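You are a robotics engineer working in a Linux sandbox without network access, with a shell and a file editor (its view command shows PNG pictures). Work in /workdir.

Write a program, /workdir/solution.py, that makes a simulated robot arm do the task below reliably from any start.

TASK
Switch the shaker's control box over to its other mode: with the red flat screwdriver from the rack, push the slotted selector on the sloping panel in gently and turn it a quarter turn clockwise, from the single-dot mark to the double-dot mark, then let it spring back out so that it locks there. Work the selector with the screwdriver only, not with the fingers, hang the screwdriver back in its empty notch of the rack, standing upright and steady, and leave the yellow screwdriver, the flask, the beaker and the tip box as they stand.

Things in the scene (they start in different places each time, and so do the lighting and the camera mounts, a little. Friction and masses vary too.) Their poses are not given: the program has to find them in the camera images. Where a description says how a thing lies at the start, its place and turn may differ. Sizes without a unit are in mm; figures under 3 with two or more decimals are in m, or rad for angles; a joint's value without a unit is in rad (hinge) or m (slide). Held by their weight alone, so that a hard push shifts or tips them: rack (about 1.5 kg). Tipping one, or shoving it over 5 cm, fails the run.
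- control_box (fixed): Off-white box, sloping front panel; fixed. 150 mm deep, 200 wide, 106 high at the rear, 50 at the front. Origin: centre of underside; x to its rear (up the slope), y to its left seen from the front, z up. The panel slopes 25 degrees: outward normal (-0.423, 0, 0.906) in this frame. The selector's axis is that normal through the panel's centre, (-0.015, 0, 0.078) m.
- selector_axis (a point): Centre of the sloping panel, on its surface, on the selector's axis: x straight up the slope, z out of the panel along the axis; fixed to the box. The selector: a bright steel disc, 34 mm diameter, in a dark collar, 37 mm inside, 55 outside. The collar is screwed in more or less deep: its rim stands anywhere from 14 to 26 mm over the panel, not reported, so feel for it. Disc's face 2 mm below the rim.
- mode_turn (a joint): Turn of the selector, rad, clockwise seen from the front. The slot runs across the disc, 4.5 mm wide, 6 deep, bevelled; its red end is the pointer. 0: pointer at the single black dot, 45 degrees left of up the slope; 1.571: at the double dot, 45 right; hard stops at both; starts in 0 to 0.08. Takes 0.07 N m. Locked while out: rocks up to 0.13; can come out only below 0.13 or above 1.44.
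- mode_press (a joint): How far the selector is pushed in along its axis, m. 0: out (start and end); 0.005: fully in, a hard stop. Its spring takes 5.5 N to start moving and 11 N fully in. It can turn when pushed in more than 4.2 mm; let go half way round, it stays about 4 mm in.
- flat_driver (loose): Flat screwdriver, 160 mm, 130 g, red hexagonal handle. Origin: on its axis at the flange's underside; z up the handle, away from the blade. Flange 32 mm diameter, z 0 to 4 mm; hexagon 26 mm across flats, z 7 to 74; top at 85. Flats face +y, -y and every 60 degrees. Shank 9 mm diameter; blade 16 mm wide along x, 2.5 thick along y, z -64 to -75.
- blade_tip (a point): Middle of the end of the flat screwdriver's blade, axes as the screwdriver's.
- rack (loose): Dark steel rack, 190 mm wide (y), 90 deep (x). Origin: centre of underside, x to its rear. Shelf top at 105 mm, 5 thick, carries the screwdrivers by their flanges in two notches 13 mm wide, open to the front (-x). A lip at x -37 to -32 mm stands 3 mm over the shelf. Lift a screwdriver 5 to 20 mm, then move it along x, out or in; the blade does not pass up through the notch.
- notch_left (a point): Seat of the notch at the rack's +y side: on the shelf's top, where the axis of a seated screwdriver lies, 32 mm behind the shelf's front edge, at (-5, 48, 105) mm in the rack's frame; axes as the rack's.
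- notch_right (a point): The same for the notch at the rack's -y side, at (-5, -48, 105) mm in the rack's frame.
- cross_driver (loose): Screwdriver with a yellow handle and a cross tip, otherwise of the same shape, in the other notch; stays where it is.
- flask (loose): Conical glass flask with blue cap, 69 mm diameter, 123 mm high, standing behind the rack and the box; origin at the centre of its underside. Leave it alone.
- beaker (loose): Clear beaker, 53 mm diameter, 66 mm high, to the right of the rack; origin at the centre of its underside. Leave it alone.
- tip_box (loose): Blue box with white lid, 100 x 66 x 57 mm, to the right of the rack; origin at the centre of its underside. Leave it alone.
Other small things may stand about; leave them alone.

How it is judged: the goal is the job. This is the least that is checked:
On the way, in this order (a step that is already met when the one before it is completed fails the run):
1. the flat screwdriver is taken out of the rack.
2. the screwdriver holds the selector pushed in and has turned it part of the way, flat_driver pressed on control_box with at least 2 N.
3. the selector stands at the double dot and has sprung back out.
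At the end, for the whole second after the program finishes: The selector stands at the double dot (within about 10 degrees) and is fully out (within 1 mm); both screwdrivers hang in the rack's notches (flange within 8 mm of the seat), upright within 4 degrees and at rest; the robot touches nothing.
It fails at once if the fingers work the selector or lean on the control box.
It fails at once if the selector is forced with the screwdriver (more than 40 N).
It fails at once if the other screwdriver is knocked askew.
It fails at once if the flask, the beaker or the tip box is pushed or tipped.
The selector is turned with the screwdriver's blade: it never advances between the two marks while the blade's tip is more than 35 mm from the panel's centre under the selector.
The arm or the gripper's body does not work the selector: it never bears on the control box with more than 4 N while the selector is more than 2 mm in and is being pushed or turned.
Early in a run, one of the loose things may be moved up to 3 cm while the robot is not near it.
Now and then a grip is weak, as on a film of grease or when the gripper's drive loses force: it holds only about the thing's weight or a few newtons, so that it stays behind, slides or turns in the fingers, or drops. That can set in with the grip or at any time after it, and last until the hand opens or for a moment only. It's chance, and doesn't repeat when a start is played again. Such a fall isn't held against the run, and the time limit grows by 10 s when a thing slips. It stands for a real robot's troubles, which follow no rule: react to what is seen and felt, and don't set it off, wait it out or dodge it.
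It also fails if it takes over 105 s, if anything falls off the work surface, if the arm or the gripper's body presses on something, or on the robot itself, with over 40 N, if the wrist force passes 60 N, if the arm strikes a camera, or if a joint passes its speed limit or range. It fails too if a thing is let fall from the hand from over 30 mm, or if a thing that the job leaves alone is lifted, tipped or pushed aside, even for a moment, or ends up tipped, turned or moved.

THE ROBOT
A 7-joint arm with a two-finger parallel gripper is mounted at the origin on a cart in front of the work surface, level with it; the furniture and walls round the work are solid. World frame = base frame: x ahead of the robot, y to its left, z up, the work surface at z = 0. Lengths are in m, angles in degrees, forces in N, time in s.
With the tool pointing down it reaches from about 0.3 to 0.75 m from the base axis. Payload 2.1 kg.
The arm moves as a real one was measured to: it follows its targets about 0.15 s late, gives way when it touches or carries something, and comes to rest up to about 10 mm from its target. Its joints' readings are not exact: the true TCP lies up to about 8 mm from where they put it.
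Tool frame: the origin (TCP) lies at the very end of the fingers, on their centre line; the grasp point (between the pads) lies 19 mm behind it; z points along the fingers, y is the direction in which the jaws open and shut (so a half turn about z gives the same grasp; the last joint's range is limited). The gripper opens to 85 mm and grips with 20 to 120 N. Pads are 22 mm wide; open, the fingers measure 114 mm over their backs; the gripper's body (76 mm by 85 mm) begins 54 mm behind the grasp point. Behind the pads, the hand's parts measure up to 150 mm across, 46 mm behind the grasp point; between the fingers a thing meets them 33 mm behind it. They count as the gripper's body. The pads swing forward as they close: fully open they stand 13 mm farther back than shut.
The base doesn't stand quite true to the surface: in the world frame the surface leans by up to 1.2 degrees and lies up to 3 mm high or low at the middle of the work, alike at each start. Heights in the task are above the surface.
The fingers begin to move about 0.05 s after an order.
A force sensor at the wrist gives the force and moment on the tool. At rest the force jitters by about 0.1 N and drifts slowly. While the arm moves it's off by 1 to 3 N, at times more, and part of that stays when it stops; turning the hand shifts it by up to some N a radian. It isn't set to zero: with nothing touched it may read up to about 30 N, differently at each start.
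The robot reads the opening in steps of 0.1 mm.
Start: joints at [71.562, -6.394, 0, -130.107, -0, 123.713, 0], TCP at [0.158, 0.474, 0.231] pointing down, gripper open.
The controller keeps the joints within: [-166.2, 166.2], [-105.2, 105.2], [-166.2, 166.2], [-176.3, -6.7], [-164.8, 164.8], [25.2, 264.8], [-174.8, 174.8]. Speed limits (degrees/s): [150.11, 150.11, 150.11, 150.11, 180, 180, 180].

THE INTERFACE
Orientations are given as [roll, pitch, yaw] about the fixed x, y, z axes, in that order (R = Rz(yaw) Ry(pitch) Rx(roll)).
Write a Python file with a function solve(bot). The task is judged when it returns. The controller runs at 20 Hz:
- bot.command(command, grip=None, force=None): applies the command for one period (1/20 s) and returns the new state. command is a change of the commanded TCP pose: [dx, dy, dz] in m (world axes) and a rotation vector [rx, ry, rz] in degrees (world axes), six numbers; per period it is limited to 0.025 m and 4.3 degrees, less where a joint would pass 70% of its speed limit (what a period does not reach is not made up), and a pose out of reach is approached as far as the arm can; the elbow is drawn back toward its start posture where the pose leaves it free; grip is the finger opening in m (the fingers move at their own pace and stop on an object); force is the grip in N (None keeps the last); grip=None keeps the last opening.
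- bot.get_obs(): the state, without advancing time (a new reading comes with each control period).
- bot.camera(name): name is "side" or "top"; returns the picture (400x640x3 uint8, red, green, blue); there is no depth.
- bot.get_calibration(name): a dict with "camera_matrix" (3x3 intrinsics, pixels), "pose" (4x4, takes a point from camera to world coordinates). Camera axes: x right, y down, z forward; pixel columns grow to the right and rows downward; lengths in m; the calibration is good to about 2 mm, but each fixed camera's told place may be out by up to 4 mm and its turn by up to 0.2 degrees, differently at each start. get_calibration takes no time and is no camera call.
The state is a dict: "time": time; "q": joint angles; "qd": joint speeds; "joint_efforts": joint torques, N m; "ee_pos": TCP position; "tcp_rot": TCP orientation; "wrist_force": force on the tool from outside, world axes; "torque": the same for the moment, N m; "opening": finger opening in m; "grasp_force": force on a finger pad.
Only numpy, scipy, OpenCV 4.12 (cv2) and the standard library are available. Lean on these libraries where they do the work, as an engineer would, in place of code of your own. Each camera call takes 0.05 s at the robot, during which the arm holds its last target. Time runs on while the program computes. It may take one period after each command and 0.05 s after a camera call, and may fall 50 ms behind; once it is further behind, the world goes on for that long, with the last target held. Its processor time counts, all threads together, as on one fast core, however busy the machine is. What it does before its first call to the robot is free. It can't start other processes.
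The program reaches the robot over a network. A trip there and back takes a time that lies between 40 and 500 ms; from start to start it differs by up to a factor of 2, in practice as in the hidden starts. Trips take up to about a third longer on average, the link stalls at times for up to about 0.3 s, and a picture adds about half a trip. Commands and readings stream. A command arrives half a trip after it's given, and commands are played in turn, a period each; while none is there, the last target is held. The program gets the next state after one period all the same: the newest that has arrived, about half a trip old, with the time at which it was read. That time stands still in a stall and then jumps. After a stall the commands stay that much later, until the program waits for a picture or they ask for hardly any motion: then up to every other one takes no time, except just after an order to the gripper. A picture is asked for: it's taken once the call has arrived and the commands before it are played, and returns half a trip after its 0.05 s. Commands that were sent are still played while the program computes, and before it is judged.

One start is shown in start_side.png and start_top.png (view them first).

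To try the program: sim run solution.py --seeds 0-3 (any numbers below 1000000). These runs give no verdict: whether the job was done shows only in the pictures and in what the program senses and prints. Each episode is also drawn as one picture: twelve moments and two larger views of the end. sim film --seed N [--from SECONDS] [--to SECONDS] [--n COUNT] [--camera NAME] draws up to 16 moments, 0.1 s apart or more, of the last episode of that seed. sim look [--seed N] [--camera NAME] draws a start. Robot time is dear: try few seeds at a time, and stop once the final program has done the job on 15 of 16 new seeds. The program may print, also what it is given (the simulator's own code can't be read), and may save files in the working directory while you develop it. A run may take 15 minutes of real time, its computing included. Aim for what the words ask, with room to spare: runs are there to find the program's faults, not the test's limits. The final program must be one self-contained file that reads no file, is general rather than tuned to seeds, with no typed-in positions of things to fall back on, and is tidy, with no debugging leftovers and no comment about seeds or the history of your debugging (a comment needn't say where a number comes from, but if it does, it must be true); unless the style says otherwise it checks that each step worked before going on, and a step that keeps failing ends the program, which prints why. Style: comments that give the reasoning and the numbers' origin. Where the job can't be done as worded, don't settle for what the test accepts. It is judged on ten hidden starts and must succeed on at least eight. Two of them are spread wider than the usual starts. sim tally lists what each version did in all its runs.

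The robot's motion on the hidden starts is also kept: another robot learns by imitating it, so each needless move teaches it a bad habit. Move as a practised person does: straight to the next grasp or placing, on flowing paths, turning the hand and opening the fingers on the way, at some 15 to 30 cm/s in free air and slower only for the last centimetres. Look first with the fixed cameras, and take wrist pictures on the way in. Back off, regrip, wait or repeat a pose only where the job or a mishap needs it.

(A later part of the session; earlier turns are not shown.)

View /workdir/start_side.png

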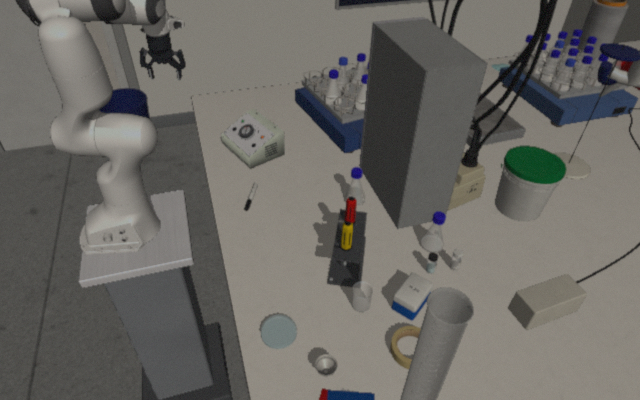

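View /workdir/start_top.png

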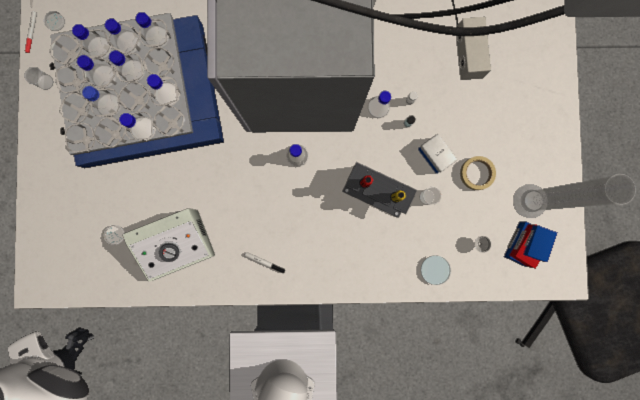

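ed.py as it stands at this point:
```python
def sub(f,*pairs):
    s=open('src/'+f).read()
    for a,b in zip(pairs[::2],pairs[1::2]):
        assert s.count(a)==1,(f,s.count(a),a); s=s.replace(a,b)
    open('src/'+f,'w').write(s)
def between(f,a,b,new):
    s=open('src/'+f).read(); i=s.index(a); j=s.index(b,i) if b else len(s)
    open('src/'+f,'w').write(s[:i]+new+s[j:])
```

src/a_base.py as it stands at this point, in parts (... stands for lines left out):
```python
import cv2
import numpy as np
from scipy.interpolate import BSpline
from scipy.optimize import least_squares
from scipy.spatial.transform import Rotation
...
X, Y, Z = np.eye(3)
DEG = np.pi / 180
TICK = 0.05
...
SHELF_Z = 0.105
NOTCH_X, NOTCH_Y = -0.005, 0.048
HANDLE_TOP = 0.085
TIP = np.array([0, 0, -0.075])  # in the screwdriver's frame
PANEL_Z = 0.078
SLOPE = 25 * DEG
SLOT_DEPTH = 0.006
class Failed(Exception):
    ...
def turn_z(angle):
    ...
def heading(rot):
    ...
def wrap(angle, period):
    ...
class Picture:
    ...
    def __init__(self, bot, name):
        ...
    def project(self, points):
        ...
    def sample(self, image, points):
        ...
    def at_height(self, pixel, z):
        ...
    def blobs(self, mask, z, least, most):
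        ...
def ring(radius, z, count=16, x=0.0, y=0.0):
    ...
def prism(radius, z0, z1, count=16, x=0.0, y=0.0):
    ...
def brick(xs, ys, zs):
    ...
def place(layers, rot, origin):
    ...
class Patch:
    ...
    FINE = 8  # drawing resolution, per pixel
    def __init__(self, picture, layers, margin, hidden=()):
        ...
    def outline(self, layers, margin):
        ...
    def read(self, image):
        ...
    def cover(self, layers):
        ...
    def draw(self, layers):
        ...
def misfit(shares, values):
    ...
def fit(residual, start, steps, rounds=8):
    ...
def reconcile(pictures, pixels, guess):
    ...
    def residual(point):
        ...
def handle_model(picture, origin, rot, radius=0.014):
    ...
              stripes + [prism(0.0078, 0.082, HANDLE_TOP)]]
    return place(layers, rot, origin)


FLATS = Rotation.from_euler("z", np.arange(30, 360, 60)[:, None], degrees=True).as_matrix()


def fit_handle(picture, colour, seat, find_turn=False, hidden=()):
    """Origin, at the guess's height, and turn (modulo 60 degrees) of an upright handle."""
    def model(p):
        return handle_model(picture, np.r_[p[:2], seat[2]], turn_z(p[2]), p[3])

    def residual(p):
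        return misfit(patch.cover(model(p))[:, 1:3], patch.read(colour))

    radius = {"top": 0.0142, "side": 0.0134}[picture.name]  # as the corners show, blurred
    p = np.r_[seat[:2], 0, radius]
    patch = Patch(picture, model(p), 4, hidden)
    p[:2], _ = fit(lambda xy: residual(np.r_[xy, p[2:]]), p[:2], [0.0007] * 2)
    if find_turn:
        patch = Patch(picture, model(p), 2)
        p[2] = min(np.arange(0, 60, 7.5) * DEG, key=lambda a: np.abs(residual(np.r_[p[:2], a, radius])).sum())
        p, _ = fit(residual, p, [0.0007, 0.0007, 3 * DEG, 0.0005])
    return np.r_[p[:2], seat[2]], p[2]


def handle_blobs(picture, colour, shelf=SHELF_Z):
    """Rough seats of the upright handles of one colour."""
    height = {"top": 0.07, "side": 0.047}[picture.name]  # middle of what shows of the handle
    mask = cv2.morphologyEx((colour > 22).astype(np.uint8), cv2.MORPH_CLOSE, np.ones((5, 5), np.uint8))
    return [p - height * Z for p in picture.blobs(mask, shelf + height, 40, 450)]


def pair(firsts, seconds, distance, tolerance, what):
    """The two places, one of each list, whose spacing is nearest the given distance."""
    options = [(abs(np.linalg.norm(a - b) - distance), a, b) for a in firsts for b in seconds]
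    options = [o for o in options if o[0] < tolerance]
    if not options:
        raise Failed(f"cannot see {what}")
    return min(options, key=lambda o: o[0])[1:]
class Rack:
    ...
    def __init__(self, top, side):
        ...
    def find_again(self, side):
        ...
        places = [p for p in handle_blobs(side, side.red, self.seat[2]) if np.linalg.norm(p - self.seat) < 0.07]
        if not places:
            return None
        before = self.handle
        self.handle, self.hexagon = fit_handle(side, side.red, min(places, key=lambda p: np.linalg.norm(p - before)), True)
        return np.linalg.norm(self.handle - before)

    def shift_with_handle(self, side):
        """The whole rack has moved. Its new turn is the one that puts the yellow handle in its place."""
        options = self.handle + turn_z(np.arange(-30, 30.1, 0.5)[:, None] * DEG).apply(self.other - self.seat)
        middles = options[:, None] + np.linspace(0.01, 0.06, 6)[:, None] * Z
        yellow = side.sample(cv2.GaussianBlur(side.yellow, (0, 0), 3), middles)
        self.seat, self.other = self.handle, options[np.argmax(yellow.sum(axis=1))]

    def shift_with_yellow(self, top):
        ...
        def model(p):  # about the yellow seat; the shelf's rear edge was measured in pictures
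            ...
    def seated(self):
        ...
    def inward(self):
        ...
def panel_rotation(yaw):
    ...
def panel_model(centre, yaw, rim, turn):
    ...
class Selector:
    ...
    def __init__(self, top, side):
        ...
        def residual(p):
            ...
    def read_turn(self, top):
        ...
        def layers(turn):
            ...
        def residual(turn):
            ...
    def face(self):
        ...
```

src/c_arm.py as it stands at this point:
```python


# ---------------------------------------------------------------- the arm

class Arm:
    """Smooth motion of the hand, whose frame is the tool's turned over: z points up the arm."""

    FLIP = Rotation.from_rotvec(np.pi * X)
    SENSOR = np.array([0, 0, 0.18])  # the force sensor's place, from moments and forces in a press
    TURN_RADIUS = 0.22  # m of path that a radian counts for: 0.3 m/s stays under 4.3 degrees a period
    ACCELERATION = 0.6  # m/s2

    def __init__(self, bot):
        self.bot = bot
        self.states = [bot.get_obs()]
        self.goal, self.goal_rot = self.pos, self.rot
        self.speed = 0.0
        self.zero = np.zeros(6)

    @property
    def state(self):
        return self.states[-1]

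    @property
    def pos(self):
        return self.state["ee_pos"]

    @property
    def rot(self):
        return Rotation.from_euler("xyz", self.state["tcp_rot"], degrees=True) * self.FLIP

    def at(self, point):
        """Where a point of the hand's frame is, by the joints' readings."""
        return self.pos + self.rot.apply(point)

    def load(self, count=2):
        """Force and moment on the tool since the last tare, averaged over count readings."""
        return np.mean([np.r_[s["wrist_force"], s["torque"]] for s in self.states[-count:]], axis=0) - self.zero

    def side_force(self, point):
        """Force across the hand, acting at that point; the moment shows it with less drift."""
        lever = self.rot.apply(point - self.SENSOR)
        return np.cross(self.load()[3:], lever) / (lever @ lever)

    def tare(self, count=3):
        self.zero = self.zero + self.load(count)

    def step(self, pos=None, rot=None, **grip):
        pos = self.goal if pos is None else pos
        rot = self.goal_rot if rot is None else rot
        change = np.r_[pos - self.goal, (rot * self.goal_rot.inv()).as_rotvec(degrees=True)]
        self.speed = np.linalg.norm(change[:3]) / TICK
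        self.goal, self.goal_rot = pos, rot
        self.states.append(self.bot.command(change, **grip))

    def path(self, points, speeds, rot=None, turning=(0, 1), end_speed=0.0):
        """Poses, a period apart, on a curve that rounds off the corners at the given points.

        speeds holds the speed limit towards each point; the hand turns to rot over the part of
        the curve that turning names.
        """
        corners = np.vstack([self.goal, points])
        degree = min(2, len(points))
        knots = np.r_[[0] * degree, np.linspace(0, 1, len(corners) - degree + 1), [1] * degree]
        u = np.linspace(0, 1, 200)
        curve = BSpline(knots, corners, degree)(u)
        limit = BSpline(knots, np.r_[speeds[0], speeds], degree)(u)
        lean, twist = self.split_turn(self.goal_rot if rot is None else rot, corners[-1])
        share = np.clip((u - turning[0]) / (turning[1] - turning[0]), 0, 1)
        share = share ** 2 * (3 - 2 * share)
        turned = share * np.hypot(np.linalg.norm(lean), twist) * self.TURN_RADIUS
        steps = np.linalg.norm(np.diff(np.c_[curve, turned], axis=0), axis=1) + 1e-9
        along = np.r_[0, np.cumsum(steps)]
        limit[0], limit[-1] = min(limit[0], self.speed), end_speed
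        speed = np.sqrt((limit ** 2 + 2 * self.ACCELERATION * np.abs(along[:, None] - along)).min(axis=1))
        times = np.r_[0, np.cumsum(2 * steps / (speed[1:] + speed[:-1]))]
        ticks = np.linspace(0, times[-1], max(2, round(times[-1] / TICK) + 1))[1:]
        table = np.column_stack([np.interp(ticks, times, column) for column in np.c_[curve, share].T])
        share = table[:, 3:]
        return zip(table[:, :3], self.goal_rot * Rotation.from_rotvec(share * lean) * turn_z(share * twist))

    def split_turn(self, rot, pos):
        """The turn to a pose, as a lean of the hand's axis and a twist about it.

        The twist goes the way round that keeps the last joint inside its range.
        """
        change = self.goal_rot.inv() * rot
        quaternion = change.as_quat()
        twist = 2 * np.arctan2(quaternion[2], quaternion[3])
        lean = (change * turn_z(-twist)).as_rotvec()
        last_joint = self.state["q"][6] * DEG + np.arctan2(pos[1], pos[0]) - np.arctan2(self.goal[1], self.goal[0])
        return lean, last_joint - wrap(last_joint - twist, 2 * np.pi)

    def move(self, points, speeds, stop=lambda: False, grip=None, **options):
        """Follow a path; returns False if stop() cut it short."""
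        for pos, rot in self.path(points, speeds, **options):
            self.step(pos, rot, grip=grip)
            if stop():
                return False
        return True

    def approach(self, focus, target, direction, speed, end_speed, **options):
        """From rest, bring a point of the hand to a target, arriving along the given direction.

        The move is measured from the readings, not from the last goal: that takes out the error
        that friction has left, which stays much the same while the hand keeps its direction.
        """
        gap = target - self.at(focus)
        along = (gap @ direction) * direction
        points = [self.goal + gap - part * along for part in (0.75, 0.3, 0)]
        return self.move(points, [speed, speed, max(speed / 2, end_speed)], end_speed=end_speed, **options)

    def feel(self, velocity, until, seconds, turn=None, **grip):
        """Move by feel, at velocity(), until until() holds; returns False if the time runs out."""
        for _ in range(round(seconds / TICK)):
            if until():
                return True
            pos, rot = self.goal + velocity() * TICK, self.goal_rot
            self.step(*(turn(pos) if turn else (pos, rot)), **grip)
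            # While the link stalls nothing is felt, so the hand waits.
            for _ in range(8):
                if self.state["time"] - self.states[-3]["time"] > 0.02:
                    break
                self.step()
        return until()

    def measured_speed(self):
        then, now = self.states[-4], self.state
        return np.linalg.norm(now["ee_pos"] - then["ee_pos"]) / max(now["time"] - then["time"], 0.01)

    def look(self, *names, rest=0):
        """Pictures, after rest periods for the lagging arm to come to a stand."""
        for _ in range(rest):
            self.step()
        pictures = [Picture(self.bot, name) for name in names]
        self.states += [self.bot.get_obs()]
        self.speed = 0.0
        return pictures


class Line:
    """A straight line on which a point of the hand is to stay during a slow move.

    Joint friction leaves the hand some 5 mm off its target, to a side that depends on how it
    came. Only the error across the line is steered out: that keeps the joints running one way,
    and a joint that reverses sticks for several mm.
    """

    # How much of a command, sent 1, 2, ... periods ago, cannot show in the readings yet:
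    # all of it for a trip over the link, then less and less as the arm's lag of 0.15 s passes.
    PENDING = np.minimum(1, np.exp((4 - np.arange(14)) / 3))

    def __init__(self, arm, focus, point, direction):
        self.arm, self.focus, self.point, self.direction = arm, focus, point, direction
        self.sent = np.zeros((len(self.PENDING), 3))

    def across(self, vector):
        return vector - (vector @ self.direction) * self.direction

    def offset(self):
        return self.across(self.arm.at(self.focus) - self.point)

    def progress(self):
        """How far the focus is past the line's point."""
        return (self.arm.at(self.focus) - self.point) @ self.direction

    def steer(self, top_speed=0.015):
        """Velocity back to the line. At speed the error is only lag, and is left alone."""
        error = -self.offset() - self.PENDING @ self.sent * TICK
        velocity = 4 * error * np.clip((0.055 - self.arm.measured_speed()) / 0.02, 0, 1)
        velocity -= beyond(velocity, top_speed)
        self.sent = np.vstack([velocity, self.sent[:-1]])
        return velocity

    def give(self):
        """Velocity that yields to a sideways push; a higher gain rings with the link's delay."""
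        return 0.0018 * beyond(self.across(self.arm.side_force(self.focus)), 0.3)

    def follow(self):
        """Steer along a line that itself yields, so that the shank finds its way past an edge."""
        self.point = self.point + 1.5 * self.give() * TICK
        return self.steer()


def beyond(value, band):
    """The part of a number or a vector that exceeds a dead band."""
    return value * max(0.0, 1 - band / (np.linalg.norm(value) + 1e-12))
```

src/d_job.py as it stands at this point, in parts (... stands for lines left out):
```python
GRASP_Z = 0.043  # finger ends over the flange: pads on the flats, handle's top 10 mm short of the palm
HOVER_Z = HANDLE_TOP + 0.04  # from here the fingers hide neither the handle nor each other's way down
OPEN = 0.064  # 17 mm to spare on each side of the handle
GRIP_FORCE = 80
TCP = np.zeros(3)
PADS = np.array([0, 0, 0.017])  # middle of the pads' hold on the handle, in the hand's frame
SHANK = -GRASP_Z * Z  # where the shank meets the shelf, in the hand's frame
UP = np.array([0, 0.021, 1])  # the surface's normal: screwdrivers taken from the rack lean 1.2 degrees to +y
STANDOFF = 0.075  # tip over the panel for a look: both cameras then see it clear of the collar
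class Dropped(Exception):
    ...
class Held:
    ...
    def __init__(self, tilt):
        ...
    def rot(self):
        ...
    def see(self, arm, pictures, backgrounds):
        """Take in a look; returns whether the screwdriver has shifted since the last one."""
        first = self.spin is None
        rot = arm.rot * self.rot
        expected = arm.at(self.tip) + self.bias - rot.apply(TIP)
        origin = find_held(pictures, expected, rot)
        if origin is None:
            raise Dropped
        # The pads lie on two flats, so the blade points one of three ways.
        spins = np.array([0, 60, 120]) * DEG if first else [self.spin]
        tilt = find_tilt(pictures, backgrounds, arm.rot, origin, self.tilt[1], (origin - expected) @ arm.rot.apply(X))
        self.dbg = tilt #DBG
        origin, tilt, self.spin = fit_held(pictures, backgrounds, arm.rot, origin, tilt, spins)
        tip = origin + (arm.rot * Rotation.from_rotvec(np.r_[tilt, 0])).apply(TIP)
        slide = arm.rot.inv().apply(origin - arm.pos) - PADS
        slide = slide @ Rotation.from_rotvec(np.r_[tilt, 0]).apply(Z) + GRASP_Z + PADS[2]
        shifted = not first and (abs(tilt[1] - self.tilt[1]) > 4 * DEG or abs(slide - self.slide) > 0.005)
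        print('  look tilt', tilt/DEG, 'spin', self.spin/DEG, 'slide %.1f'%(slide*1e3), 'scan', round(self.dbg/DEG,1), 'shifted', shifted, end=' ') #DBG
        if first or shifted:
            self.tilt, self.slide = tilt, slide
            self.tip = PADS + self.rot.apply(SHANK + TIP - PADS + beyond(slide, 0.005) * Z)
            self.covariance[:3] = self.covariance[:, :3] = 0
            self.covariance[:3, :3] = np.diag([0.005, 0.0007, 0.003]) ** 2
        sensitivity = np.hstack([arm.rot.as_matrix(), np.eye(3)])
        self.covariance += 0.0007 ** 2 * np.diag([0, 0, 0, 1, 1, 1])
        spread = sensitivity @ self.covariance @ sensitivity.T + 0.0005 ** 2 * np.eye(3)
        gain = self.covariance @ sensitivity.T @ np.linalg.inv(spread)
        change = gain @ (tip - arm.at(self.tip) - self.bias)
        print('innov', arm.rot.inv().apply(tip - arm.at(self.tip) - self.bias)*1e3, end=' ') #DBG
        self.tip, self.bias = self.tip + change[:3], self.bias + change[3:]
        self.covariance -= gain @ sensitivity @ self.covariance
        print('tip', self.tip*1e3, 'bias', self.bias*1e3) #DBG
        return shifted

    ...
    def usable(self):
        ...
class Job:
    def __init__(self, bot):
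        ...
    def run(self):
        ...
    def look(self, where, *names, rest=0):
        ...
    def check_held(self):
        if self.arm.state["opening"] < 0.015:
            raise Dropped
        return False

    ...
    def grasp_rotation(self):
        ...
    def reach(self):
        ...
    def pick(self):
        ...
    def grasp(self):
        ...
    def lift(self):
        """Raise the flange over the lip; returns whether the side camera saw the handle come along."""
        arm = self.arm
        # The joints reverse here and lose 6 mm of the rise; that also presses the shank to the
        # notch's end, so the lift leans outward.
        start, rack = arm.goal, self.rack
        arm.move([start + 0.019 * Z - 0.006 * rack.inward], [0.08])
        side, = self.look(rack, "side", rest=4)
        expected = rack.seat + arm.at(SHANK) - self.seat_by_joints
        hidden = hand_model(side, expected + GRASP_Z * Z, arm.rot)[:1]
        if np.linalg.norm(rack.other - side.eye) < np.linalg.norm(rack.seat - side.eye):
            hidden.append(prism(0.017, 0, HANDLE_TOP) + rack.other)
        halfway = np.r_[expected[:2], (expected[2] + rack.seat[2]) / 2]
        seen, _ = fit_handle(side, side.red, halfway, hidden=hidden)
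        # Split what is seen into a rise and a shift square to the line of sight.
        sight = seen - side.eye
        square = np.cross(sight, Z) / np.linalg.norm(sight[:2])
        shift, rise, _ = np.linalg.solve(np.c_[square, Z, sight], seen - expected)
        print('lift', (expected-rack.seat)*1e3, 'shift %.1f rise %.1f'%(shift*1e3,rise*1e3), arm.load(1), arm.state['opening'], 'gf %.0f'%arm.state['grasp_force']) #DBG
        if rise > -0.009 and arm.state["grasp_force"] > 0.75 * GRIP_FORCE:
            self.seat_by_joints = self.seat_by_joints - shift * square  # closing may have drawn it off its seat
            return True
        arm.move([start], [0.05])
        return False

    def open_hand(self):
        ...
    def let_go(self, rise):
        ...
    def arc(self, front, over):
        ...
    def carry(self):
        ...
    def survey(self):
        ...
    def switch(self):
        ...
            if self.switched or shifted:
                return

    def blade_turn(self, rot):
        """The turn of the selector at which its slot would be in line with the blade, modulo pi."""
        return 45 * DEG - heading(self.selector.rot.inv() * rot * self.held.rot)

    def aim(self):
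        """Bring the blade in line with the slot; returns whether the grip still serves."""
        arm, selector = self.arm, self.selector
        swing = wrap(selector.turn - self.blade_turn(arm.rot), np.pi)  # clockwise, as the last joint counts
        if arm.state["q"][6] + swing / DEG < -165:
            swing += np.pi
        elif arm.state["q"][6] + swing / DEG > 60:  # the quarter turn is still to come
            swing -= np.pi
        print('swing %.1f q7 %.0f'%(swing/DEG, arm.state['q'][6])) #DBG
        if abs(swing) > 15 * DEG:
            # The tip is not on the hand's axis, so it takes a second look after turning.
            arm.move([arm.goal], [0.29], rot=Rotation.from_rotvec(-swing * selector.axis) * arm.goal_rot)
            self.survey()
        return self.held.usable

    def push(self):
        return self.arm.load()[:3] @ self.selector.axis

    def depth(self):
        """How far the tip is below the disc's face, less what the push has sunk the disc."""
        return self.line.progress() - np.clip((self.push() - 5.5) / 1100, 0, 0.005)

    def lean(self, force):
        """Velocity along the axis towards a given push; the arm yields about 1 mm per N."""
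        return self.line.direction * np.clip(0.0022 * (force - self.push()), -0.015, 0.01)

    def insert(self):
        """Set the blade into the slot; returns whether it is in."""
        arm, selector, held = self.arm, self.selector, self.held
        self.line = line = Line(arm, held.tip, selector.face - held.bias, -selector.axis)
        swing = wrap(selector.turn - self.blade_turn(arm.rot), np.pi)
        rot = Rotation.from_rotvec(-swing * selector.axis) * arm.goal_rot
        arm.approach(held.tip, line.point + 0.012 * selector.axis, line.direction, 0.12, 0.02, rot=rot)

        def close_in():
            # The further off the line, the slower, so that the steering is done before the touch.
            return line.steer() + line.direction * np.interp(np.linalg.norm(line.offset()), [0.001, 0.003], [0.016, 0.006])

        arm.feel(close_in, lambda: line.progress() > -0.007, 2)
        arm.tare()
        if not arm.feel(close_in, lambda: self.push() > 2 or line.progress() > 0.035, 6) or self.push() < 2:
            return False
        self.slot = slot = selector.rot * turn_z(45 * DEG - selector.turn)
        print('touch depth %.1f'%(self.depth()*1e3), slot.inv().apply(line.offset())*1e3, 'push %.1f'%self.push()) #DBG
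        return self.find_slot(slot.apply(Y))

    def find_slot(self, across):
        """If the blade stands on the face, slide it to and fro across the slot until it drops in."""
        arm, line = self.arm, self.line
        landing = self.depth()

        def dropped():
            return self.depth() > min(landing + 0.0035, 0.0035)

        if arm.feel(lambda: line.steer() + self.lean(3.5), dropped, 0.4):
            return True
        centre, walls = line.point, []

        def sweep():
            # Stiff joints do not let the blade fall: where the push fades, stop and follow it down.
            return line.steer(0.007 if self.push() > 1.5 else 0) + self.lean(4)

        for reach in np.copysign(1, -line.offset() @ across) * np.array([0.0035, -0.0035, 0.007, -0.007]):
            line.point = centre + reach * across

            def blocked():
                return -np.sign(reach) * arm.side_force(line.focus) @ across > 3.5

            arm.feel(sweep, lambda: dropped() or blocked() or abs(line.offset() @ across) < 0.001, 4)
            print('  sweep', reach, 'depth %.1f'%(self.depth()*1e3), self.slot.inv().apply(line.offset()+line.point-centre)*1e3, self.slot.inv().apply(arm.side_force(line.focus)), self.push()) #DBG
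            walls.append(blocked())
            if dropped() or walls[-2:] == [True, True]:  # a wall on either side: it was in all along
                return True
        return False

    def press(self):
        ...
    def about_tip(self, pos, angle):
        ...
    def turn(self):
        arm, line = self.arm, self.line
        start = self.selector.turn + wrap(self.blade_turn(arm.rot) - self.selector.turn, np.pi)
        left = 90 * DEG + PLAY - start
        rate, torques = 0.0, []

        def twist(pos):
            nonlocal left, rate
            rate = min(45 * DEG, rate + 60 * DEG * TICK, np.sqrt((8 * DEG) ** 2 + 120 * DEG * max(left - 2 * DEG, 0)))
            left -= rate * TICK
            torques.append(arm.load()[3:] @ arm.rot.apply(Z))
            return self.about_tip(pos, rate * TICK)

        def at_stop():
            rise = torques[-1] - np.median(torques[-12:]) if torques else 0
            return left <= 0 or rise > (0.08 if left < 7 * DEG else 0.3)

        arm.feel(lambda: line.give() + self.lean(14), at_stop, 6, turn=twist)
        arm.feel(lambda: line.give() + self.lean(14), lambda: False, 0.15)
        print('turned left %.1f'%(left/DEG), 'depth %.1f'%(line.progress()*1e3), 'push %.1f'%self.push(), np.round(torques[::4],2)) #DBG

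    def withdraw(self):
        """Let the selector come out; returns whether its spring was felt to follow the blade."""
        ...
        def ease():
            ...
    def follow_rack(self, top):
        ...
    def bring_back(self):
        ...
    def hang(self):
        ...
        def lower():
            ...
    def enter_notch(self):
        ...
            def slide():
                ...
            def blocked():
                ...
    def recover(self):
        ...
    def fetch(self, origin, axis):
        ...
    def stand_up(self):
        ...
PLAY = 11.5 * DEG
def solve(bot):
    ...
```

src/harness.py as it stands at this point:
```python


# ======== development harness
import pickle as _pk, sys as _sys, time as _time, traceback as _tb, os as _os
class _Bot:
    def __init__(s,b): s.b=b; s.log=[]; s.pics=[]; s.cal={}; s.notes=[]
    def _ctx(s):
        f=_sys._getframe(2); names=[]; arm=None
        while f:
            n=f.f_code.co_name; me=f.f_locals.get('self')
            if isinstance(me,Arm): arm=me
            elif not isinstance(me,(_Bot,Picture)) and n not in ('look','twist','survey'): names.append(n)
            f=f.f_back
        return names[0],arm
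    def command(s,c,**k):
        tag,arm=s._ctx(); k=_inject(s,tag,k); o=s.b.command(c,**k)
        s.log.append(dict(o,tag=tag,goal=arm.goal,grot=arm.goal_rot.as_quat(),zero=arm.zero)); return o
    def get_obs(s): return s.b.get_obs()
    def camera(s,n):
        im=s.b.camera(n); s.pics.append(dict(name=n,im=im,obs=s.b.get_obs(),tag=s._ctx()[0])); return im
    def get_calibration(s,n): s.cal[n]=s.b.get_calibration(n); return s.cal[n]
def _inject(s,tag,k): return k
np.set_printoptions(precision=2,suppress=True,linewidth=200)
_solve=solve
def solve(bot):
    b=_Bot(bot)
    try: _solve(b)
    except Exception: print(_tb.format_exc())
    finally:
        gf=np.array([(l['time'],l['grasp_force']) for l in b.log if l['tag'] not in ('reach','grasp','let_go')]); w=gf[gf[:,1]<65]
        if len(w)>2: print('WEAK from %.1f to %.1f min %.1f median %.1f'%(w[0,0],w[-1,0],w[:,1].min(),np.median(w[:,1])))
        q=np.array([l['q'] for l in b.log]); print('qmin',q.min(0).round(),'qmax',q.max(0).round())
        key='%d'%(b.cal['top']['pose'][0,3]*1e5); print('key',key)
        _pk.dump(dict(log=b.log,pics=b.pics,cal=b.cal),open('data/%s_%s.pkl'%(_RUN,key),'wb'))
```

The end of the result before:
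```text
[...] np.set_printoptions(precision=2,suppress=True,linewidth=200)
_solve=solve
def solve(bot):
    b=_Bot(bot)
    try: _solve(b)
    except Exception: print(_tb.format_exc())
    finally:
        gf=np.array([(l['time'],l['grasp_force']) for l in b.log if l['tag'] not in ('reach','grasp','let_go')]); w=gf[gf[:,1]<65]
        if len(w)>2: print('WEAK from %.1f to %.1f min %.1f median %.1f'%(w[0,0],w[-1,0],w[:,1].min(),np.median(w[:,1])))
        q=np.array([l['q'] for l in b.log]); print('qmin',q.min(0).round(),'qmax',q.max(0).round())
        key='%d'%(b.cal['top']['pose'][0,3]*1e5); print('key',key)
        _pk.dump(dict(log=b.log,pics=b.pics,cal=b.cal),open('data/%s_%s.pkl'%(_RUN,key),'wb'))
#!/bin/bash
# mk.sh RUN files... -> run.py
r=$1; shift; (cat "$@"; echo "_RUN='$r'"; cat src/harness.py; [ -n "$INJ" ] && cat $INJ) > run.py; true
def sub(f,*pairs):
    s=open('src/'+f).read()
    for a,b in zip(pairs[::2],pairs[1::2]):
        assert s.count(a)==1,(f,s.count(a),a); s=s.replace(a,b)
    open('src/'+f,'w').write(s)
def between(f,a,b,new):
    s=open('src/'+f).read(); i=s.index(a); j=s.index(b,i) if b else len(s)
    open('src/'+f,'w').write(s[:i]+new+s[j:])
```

```bash
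cd /workdir; cat t5.py rp.py pl.py t7.py; ls data | wc -l; sim tally | tail -20
```

View /workdir/start_side.png

View /workdir/start_top.png

```text
from rp import *
def fh(picture, seat, hidden=(), mode=0):
    colour=picture.red
    def model(p): return handle_model(picture, np.r_[p[:2], seat[2]], turn_z(p[2]), p[3])
    def residual(p):
        c=patch.cover(model(p))
        return misfit(c[:,1:3], patch.read(colour))
    def cut(p,m):
        patch=Patch(picture,model(p),m,hidden)
        if mode: 
            y=cv2.dilate(np.uint8(picture.yellow[patch.window]>25),np.ones((3,3),np.uint8))
            y=cv2.dilate(y,np.ones((mode,1),np.uint8),anchor=(0,0))
            patch.mask&=y==0
        return patch
    p=np.r_[seat[:2],0,.0134]; patch=cut(p,4)
    p[:2],_=fit(lambda xy: residual(np.r_[xy, p[2:]]), p[:2], [0.001] * 2)
    patch=cut(p,2)
    p[2] = min(np.arange(0, 60, 7.5) * DEG, key=lambda a: np.abs(residual(np.r_[p[:2], a, p[3]])).sum())
    p, _ = fit(residual, p, [0.001, 0.001, 3 * DEG, 0.0005])
    return np.r_[p[:2],seat[2]]
for f in sorted(glob.glob('data/r[234]_*.pkl')):
    d=pickle.load(open(f,'rb')); top,side=pic(d,0),pic(d,1); r=Rack(top,side); h=pic(d,2); h.shift=side.shift
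    sight=(r.seat-side.eye)*[1,1,0]; sight/=np.linalg.norm(sight); M=np.array([np.cross(sight,Z),sight])*1e3
    g=min(handle_blobs(h,h.red,r.seat[2]),key=lambda p:np.linalg.norm(p-r.seat)); 
    print(f[5:-4],'L' if r.seat[1]>r.other[1] else 'R','blob',M@(g-r.seat),*[(M@(fh(side,r.seat,mode=m)-r.seat),M@(fh(h,g,mode=m)-r.seat)) for m in (0,4)])
from dev import *
import glob,sys,time
src=''.join(open('src/'+f).read() for f in ('a_base.py','b_held.py','c_arm.py','d_job.py'))
exec('\n'.join(l for l in src.split('\n') if not l.endswith('#DBG')))
class B:
    def __init__(s,d,i): s.d=d; s.i=i
    def camera(s,n): return s.d['pics'][s.i]['im']
    def get_calibration(s,n): return s.d['cal'][n]
def pic(d,i): return Picture(B(d,i),d['pics'][i]['name'])
class FA:
    def __init__(s,o): s.pos=o['ee_pos']; s.rot=Rot.from_euler('xyz',o['tcp_rot'],degrees=True)*Rot.from_rotvec([np.pi,0,0])
    def at(s,p): return s.pos+s.rot.apply(p)
def draw(k,O,R,z=-.01,r=26,s=6):
    c0=k.project(O+R.apply([0,0,z])); im=crop(np.uint8(np.clip(k.rgb*1.2,0,255)),c0,r,s,cv2.INTER_NEAREST)
    for l in steel_model(O,R):
        for sh in l: cv2.polylines(im,[cv2.convexHull(np.int32(((k.project(sh)-np.int32(c0)+r+.5)*s-.5)*16))],True,(0,255,255),1,cv2.LINE_AA,4)
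    return im
if __name__=='__main__':
  tiles=[]
  if len(sys.argv)>2: exec(sys.argv[2])
  for f in sorted(glob.glob('data/%s*.pkl'%sys.argv[1])):
    d=pickle.load(open(f,'rb')); top,side=pic(d,0),pic(d,1); r=Rack(top,side); s=Selector(top,side)
    I=[i for i,p in enumerate(d['pics']) if i>1 and p['name']=='top' and p['tag'] in('switch','aim')]
    g=FA([l for l in d['log'] if l['tag']=='grasp'][-1]); gt=g.rot.inv().apply(UP)[0]; h=Held(gt); out=[]
    # truth: tip on the slot's line at the end of the press
    L=[l for l in d['log'] if l['tag']=='press']
    if not L: continue
    a1=FA(L[-1]); slot=s.rot*turn_z(45*DEG-s.turn)
    e=None
    for i in I:
        if d['pics'][i]['obs']['time']>L[-1]['time'] and e is None: e=slot.inv().apply(a1.at(h.tip)+h.bias-s.face)*1e3
        T,S=pic(d,i),pic(d,i+1); S.shift=s.shifts['side']; T.shift=s.shifts['top']; a=FA(d['pics'][i+1]['obs'])
        t=time.process_time(); h.see(a,[T,S],[top,side]); t=time.process_time()-t; R=a.rot*h.rot; O=a.at(h.tip)+h.bias-R.apply(TIP)
        out.append('[%.1f %.1f | %.0f %.0f %.1f %.1f]'%(*(h.tilt/DEG),0,0,0,0))
        if i==I[0]: tiles+=[draw(T,O,R),draw(S,O,R)]; cv2.putText(tiles[-2],f[5:-4],(5,20),0,.6,(255,255,0),2)
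    print(f[5:-4],e,'gt %.1f'%(gt/DEG),*out,round(h.spin/DEG),'%.2f'%t)
  tiles=tiles[:36]; tiles+=[tiles[0]*0]*(-len(tiles)%6); save('z',[tiles[i:i+6] for i in range(0,len(tiles),6)])
from dev import *
import sys
def pl(f,t0=0,t1=1e9,name='p'):
    d=pickle.load(open('data/%s.pkl'%f,'rb')); L=[l for l in d['log'] if t0<=l['time']<=t1]; g=lambda k:np.array([l[k] for l in L])
    t=g('time'); R=Rot.from_euler('xyz',g('tcp_rot'),degrees=True)*Rot.from_rotvec([np.pi,0,0]); G=Rot.from_quat(g('grot'))
    er=(R*G.inv()).as_rotvec(degrees=True); W=np.c_[g('wrist_force'),g('torque')]-g('zero')
    W[np.abs(g('zero')).sum(1)==0]=0
    plot(name,t,[('pos err mm',np.clip((g('ee_pos')-g('goal'))*1e3,-12,12)),('rot err',np.clip(er,-2,2)),('F',W[:,:3]),('T',W[:,3:]),('Fz,Tz*100 hand',np.c_[R.inv().apply(W[:,:3])[:,2],100*R.inv().apply(W[:,3:])[:,2]]),('open, grip, speed cm/s',np.c_[g('opening')*1e3,g('grasp_force'),np.linalg.norm(np.diff(g('goal'),axis=0,prepend=g('goal')[:1]),axis=1)*2000])],list(g('tag')),H=200)
if __name__=='__main__': pl(sys.argv[1],*map(float,sys.argv[2:]))
from dev import *
import glob,sys
P=[];T=np.arange(0,7,.05)
F=[];S=[];D=[];N=[]
for f in sorted(glob.glob('data/%s*.pkl'%sys.argv[1])):
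    d=pickle.load(open(f,'rb')); L=[l for l in d['log'] if l['tag'] in('press','turn','withdraw')]
    if not L: continue
    g=lambda k:np.array([l[k] for l in L]); R=Rot.from_euler('xyz',g('tcp_rot'),degrees=True)*Rot.from_rotvec([np.pi,0,0]); W=np.c_[g('wrist_force'),g('torque')]-g('zero'); ax=R.apply([0,0,1])
    t=g('time')-[l for l in L if l['tag']=='turn'][0]['time']+1.5
    F.append(np.interp(T,t,(W[:,:3]*ax).sum(1))); S.append(np.interp(T,t,np.linalg.norm(np.cross(W[:,3:],ax),axis=1)/.3)); 
plot('p',T,[('axial',np.array(F[:6]).T),('side',np.array(S[:6]).T),('axial',np.array(F[6:12]).T),('side',np.array(S[6:12]).T)],H=300)
50
version 1, grab.py: 2 runs, on seeds 0-1; peak wrist force 0 N, highest fall 0 mm, largest shift of a thing to be left alone 0 mm
version 2, grab.py: 14 runs, on seeds 2-15; peak wrist force 0 N, highest fall 0 mm, largest shift of a thing to be left alone 1 mm
version 3, exp1.py: 2 runs, on seeds 0-1; peak wrist force 17 N, highest fall 0 mm, largest shift of a thing to be left alone 2 mm
version 4, run.py: 4 runs, on seeds 0-3; peak wrist force 6 N, highest fall 0 mm, largest shift of a thing to be left alone 0 mm
version 5, run.py: 4 runs, on seeds 0-3; peak wrist force 24 N, highest fall 55 mm, largest shift of a thing to be left alone 239 mm
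version 6, run.py: 4 runs, on seeds 0-3; peak wrist force 21 N, highest fall 0 mm, largest shift of a thing to be left alone 0 mm
version 7, run.py: 8 runs, on seeds 4-11; peak wrist force 24 N, highest fall 0 mm, largest shift of a thing to be left alone 1 mm
version 8, run.py: 12 runs, on seeds 12-23; peak wrist force 22 N, highest fall 0 mm, largest shift of a thing to be left alone 2 mm
The program as it stands hasn't run.
```

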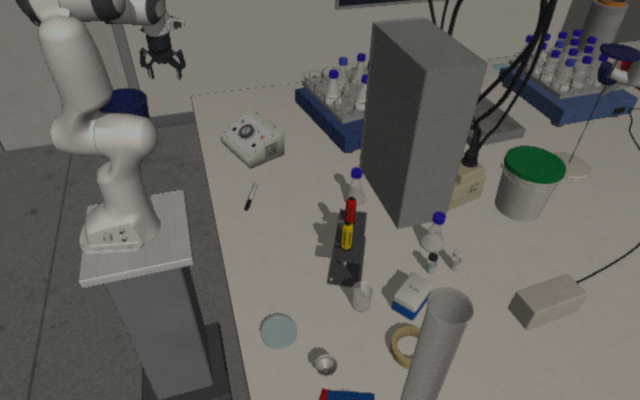

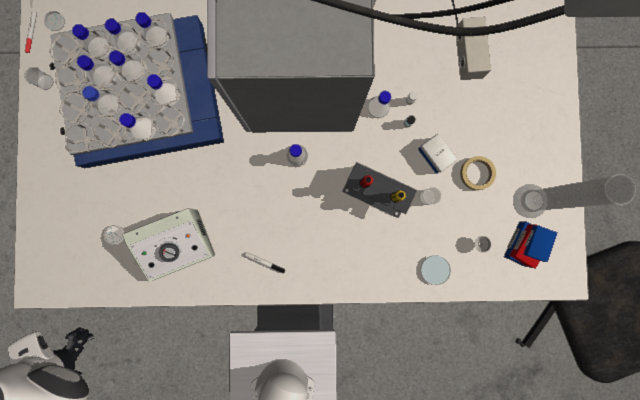

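```bash
cd /workdir; cp -r src src_r4; cat > e1.py <<'EOF'
from ed import *
between('a_base.py','def fit_handle','def handle_blobs','''def fit_handle(picture, colour, seat, find_turn=False, hidden=()):
    """Origin, at the guess's height, and turn (modulo 60 degrees) of an upright handle."""
    def model(p):
        return handle_model(picture, np.r_[p[:2], seat[2]], turn_z(p[2]), p[3])

    def cut(margin):
        patch = Patch(picture, model(p), margin, hidden)
        if picture.name == "side":
            # From the side the yellow handle, and its dark cap above, can hide the red one's foot.
            yellow = cv2.dilate(np.uint8(picture.yellow[patch.window] > 25), np.ones((6, 3), np.uint8), anchor=(1, 1))
            patch.mask &= yellow == 0
        return patch

    def residual(p):
        return misfit(patch.cover(model(p))[:, 1:3], patch.read(colour))

    radius = {"top": 0.0142, "side": 0.0134}[picture.name]  # as the corners show, blurred
    p = np.r_[seat[:2], 0, radius]
    patch = cut(4)
    p[:2], _ = fit(lambda xy: residual(np.r_[xy, p[2:]]), p[:2], [0.0008] * 2)
    if find_turn:
        patch = cut(2)
        p[2] = min(np.arange(0, 60, 7.5) * DEG, key=lambda a: np.abs(residual(np.r_[p[:2], a, radius])).sum())
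        p, _ = fit(residual, p, [0.0008, 0.0008, 3 * DEG, 0.0005])
    return np.r_[p[:2], seat[2]], p[2]


''')
sub('a_base.py','"side": 0.047}','"side": 0.054}',
'''    def shift_with_handle(self, side):''','''    def settle_in_notch(self, side):
        """A side picture gives the handle's distance to 3 mm only; the notch's walls know better."""
        sight = (self.handle - side.eye)[:2]
        sight /= np.linalg.norm(sight)
        rows = np.array([[-sight[1], sight[0]], sight, np.cross(Z, self.inward)[:2]]) / [[0.0007], [0.003], [0.0015]]
        places = np.array([self.handle, self.handle, self.seat])[:, :2]
        self.handle = np.r_[np.linalg.lstsq(rows, (rows * places).sum(axis=1), rcond=None)[0], self.seat[2]]

    def shift_with_handle(self, side):''')
sub('c_arm.py','''        self.speed = 0.0
        return pictures''','''        self.speed = 0.0
        # The controller drops what a joint's limit does not allow; then the goal is no longer its target.
        if np.linalg.norm(self.goal - self.pos) > 0.025 or (self.goal_rot * self.rot.inv()).magnitude() > 4 * DEG:
            print('RESYNC', (self.goal-self.pos)*1e3, (self.goal_rot * self.rot.inv()).magnitude()/DEG) #DBG
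            self.goal, self.goal_rot = self.pos, self.rot
        return pictures''')
sub('d_job.py','''        if np.linalg.norm(rack.other - side.eye) < np.linalg.norm(rack.seat - side.eye):
            hidden.append(prism(0.017, 0, HANDLE_TOP) + rack.other)
''','',
'''            raise Dropped
        print('let go',''','''            raise Dropped
        self.rack.settle_in_notch(side)
        print('let go',''',
'''rot=Rotation.from_rotvec(-swing * selector.axis) * arm.goal_rot)
            self.survey()''','''rot=self.square_on(swing))
            self.survey()''',
'''        rot = Rotation.from_rotvec(-swing * selector.axis) * arm.goal_rot
        arm.approach(held.tip, line.point + 0.012 * selector.axis, line.direction, 0.12, 0.02, rot=rot)''',
'''        arm.approach(held.tip, line.point + 0.012 * selector.axis, line.direction, 0.12, 0.02, rot=self.square_on(swing))''',
'''    def aim(self):''','''    def square_on(self, swing):
        """The hand along the selector's axis, turned clockwise by swing from where it is."""
        rot = self.selector.rot
        return rot * turn_z(heading(rot.inv() * self.arm.goal_rot) - swing)

    def aim(self):''',
'''    def lean(self, force):
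        """Velocity along the axis towards a given push; the arm yields about 1 mm per N."""
        return self.line.direction * np.clip(0.0022 * (force - self.push()), -0.015, 0.01)''',
'''    def lean(self, least, most):
        """Velocity along the axis that brings the push into a range; the arm yields about 1 mm per N."""
        push = self.push()
        return self.line.direction * np.clip(0.0022 * (np.clip(push, least, most) - push), -0.015, 0.01)''',
'self.lean(3.5)','self.lean(3.5, 3.5)','self.lean(4)','self.lean(4, 4)',
'self.lean(14), at_stop','self.lean(13.5, 18), at_stop','self.lean(14), lambda','self.lean(13.5, 18), lambda',
)
sub('harness.py',"('reach','grasp','let_go')","('reach','grasp','let_go','open_hand','recover','fetch')")
EOF
python3 e1.py
cat > t8.py <<'EOF'
from rp import *
np.set_printoptions(precision=1,suppress=True)
for f in sorted(glob.glob('data/r[234]_*.pkl')):
    d=pickle.load(open(f,'rb')); top,side=pic(d,0),pic(d,1); r=Rack(top,side); h=pic(d,2); h.shift=side.shift
    sight=(r.seat-side.eye)*[1,1,0]; sight/=np.linalg.norm(sight); M=np.array([np.cross(sight,Z),sight])*1e3
    hx=r.hexagon; m=r.find_again(h); a=M@(r.handle-r.seat); dh=wrap(r.hexagon-hx,60*DEG)/DEG
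    e=pic(d,len(d['pics'])-1); e.shift=side.shift; m2=r.find_again(e); N=np.array([r.inward,np.cross(Z,r.inward)])*1e3
    b=N@(r.handle-r.seat); r.settle_in_notch(e)
    G=[l for l in d['log'] if l['tag']=='grasp']; gi=[i for i,p in enumerate(d['pics']) if p['tag']=='lift']
    out=''
    if gi:
        k=pic(d,gi[0]); k.shift=side.shift; t=d['pics'][gi[0]]['obs']['time']; g=FA([l for l in G if l['time']<t][-1]); a1=FA(d['pics'][gi[0]]['obs'])
        expected=r.seat+a1.at(SHANK)-g.at(SHANK); hidden=hand_model(k,expected+GRASP_Z*Z,a1.rot)[:1]
        seen,_=fit_handle(k,k.red,np.r_[expected[:2],(expected[2]+r.seat[2])/2],hidden=hidden); s=seen-k.eye; sq=np.cross(s,Z)/np.linalg.norm(s[:2])
        out=np.linalg.solve(np.c_[sq,Z,s],seen-expected)[:2]*1e3
    print(f[5:-4],'L' if r.seat[1]>r.other[1] else 'R',a,'hex %.1f'%dh,'end',b,N@(r.handle-r.seat),'lift',out, 'open %.1f'%(G[-1]['opening']*1e3))
EOF
OMP_NUM_THREADS=1 python3 t8.py
```

```text
r2_44652 R [-0.1 -0.6] hex 2.3 end [-1.1  1.5] [-1.4  0.3] lift [-2.4 -3.4] open 25.9
r2_45989 R [ 0.1 -2.2] hex -0.7 end [-3.4 -1.5] [-2.9 -0.3] lift [-0.2 -1.4] open 25.8
r2_46203 R [-0. -2.] hex 1.4 end [-4.8 -1.3] [-4.6 -0.3] lift [-0.3 -3.5] open 25.1
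r2_46215 L [-0.1 -1.6] hex 0.2 end [-6.8  0.5] [-6.8  0.1] lift [-3.9 -4.1] open 25.8
r3_43393 R [-0.2 -2.1] hex -1.3 end [-3.8 -1.2] [-3.  -0.4] lift [-4.4 -2.8] open 25.8
r3_43654 R [ 0.3 -1.8] hex -1.0 end [-0.6 -2.8] [-0.  -0.6] lift [-3.2 -1.1] open 25.7
r3_43757 R [ 0.  -0.6] hex 2.7 end [-0.9 -0.9] [-1.  -0.2] lift [-5.1  0. ] open 25.7
r3_43975 L [-0.  -0.6] hex -1.5 end [ 1.7 -0.7] [ 1.4 -0.2] lift [-4.5 -3.3] open 25.8
r3_44623 R [-0.  -1.7] hex -2.5 end [ 1.4 -2.8] [ 1.4 -0.6] lift [-2.2 -4. ] open 25.0
r3_45001 L [-0.1 -0.7] hex 1.6 end [1.4 1.5] [0.7 0.4] lift [-5.  -1.8] open 26.3
r3_46395 L [ 0.4 -1.6] hex -1.0 end [ 2.3 -2.5] [ 2.  -0.5] lift [-4.6 -3.2] open 25.8
r3_46400 L [-0.1 -3.1] hex 1.4 end [ 1.  -3.2] [ 2.8 -0.9] lift [-4.6 -3.2] open 25.8
r4_43154 L [ 0.5 -1. ] hex -4.7 end [4.4 2.3] [4.4 0.5] lift [-1. -1.] open 19.6
r4_43648 L [ 0.2 -1.2] hex -0.3 end [-3.3 -2.3] [-3.  -0.5] lift [-1.3 -2.2] open 25.8
r4_43778 L [ 0.2 -0.4] hex 1.5 end [-3.3  2. ] [-3.8  0.4] lift [-4.1 -1.7] open 25.1
r4_44016 L [-0.1 -0.4] hex 1.2 end [1.5 2.1] [1.4 0.4] lift [-3.6 -0.2] open 25.8
r4_44160 L [-0.1 -1.8] hex 3.0 end [ 1.4 -1.1] [ 1.5 -0.2] lift [-5.8  0.2] open 25.0
r4_44320 L [ 0.2 -0.6] hex -1.7 end [ 1.9 -2.2] [ 1.6 -0.5] lift [-3.9 -4.5] open 24.9
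r4_44475 L [-0.1 -0.1] hex 1.1 end [-3.2  1. ] [-3.6  0.2] lift [-2.2 -1.3] open 25.9
r4_45957 L [-0.2 -1.4] hex 0.1 end [-2.8 -2.8] [-1.7 -0.7] lift [-3.7 -6. ] open 25.8
r4_46018 R [-0.2 -0.3] hex -0.8 end [-2.4  1.2] [-2.7  0.3] lift [-1.3 -2.8] open 25.8
r4_46148 L [ 0.1 -1.4] hex 0.8 end [2.9 0.6] [2.8 0.1] lift [-3.5 -0.1] open 25.9
r4_46485 L [ 0.  -2.7] hex 0.4 end [-4.6 -1.7] [-3.6 -0.5] lift [-3.9 -4.2] open 25.8
r4_46757 R [ 0.1 -0.1] hex 3.9 end [0.7 1.3] [-0.1  0.4] lift [-0.5  1.3] open 25.0
```

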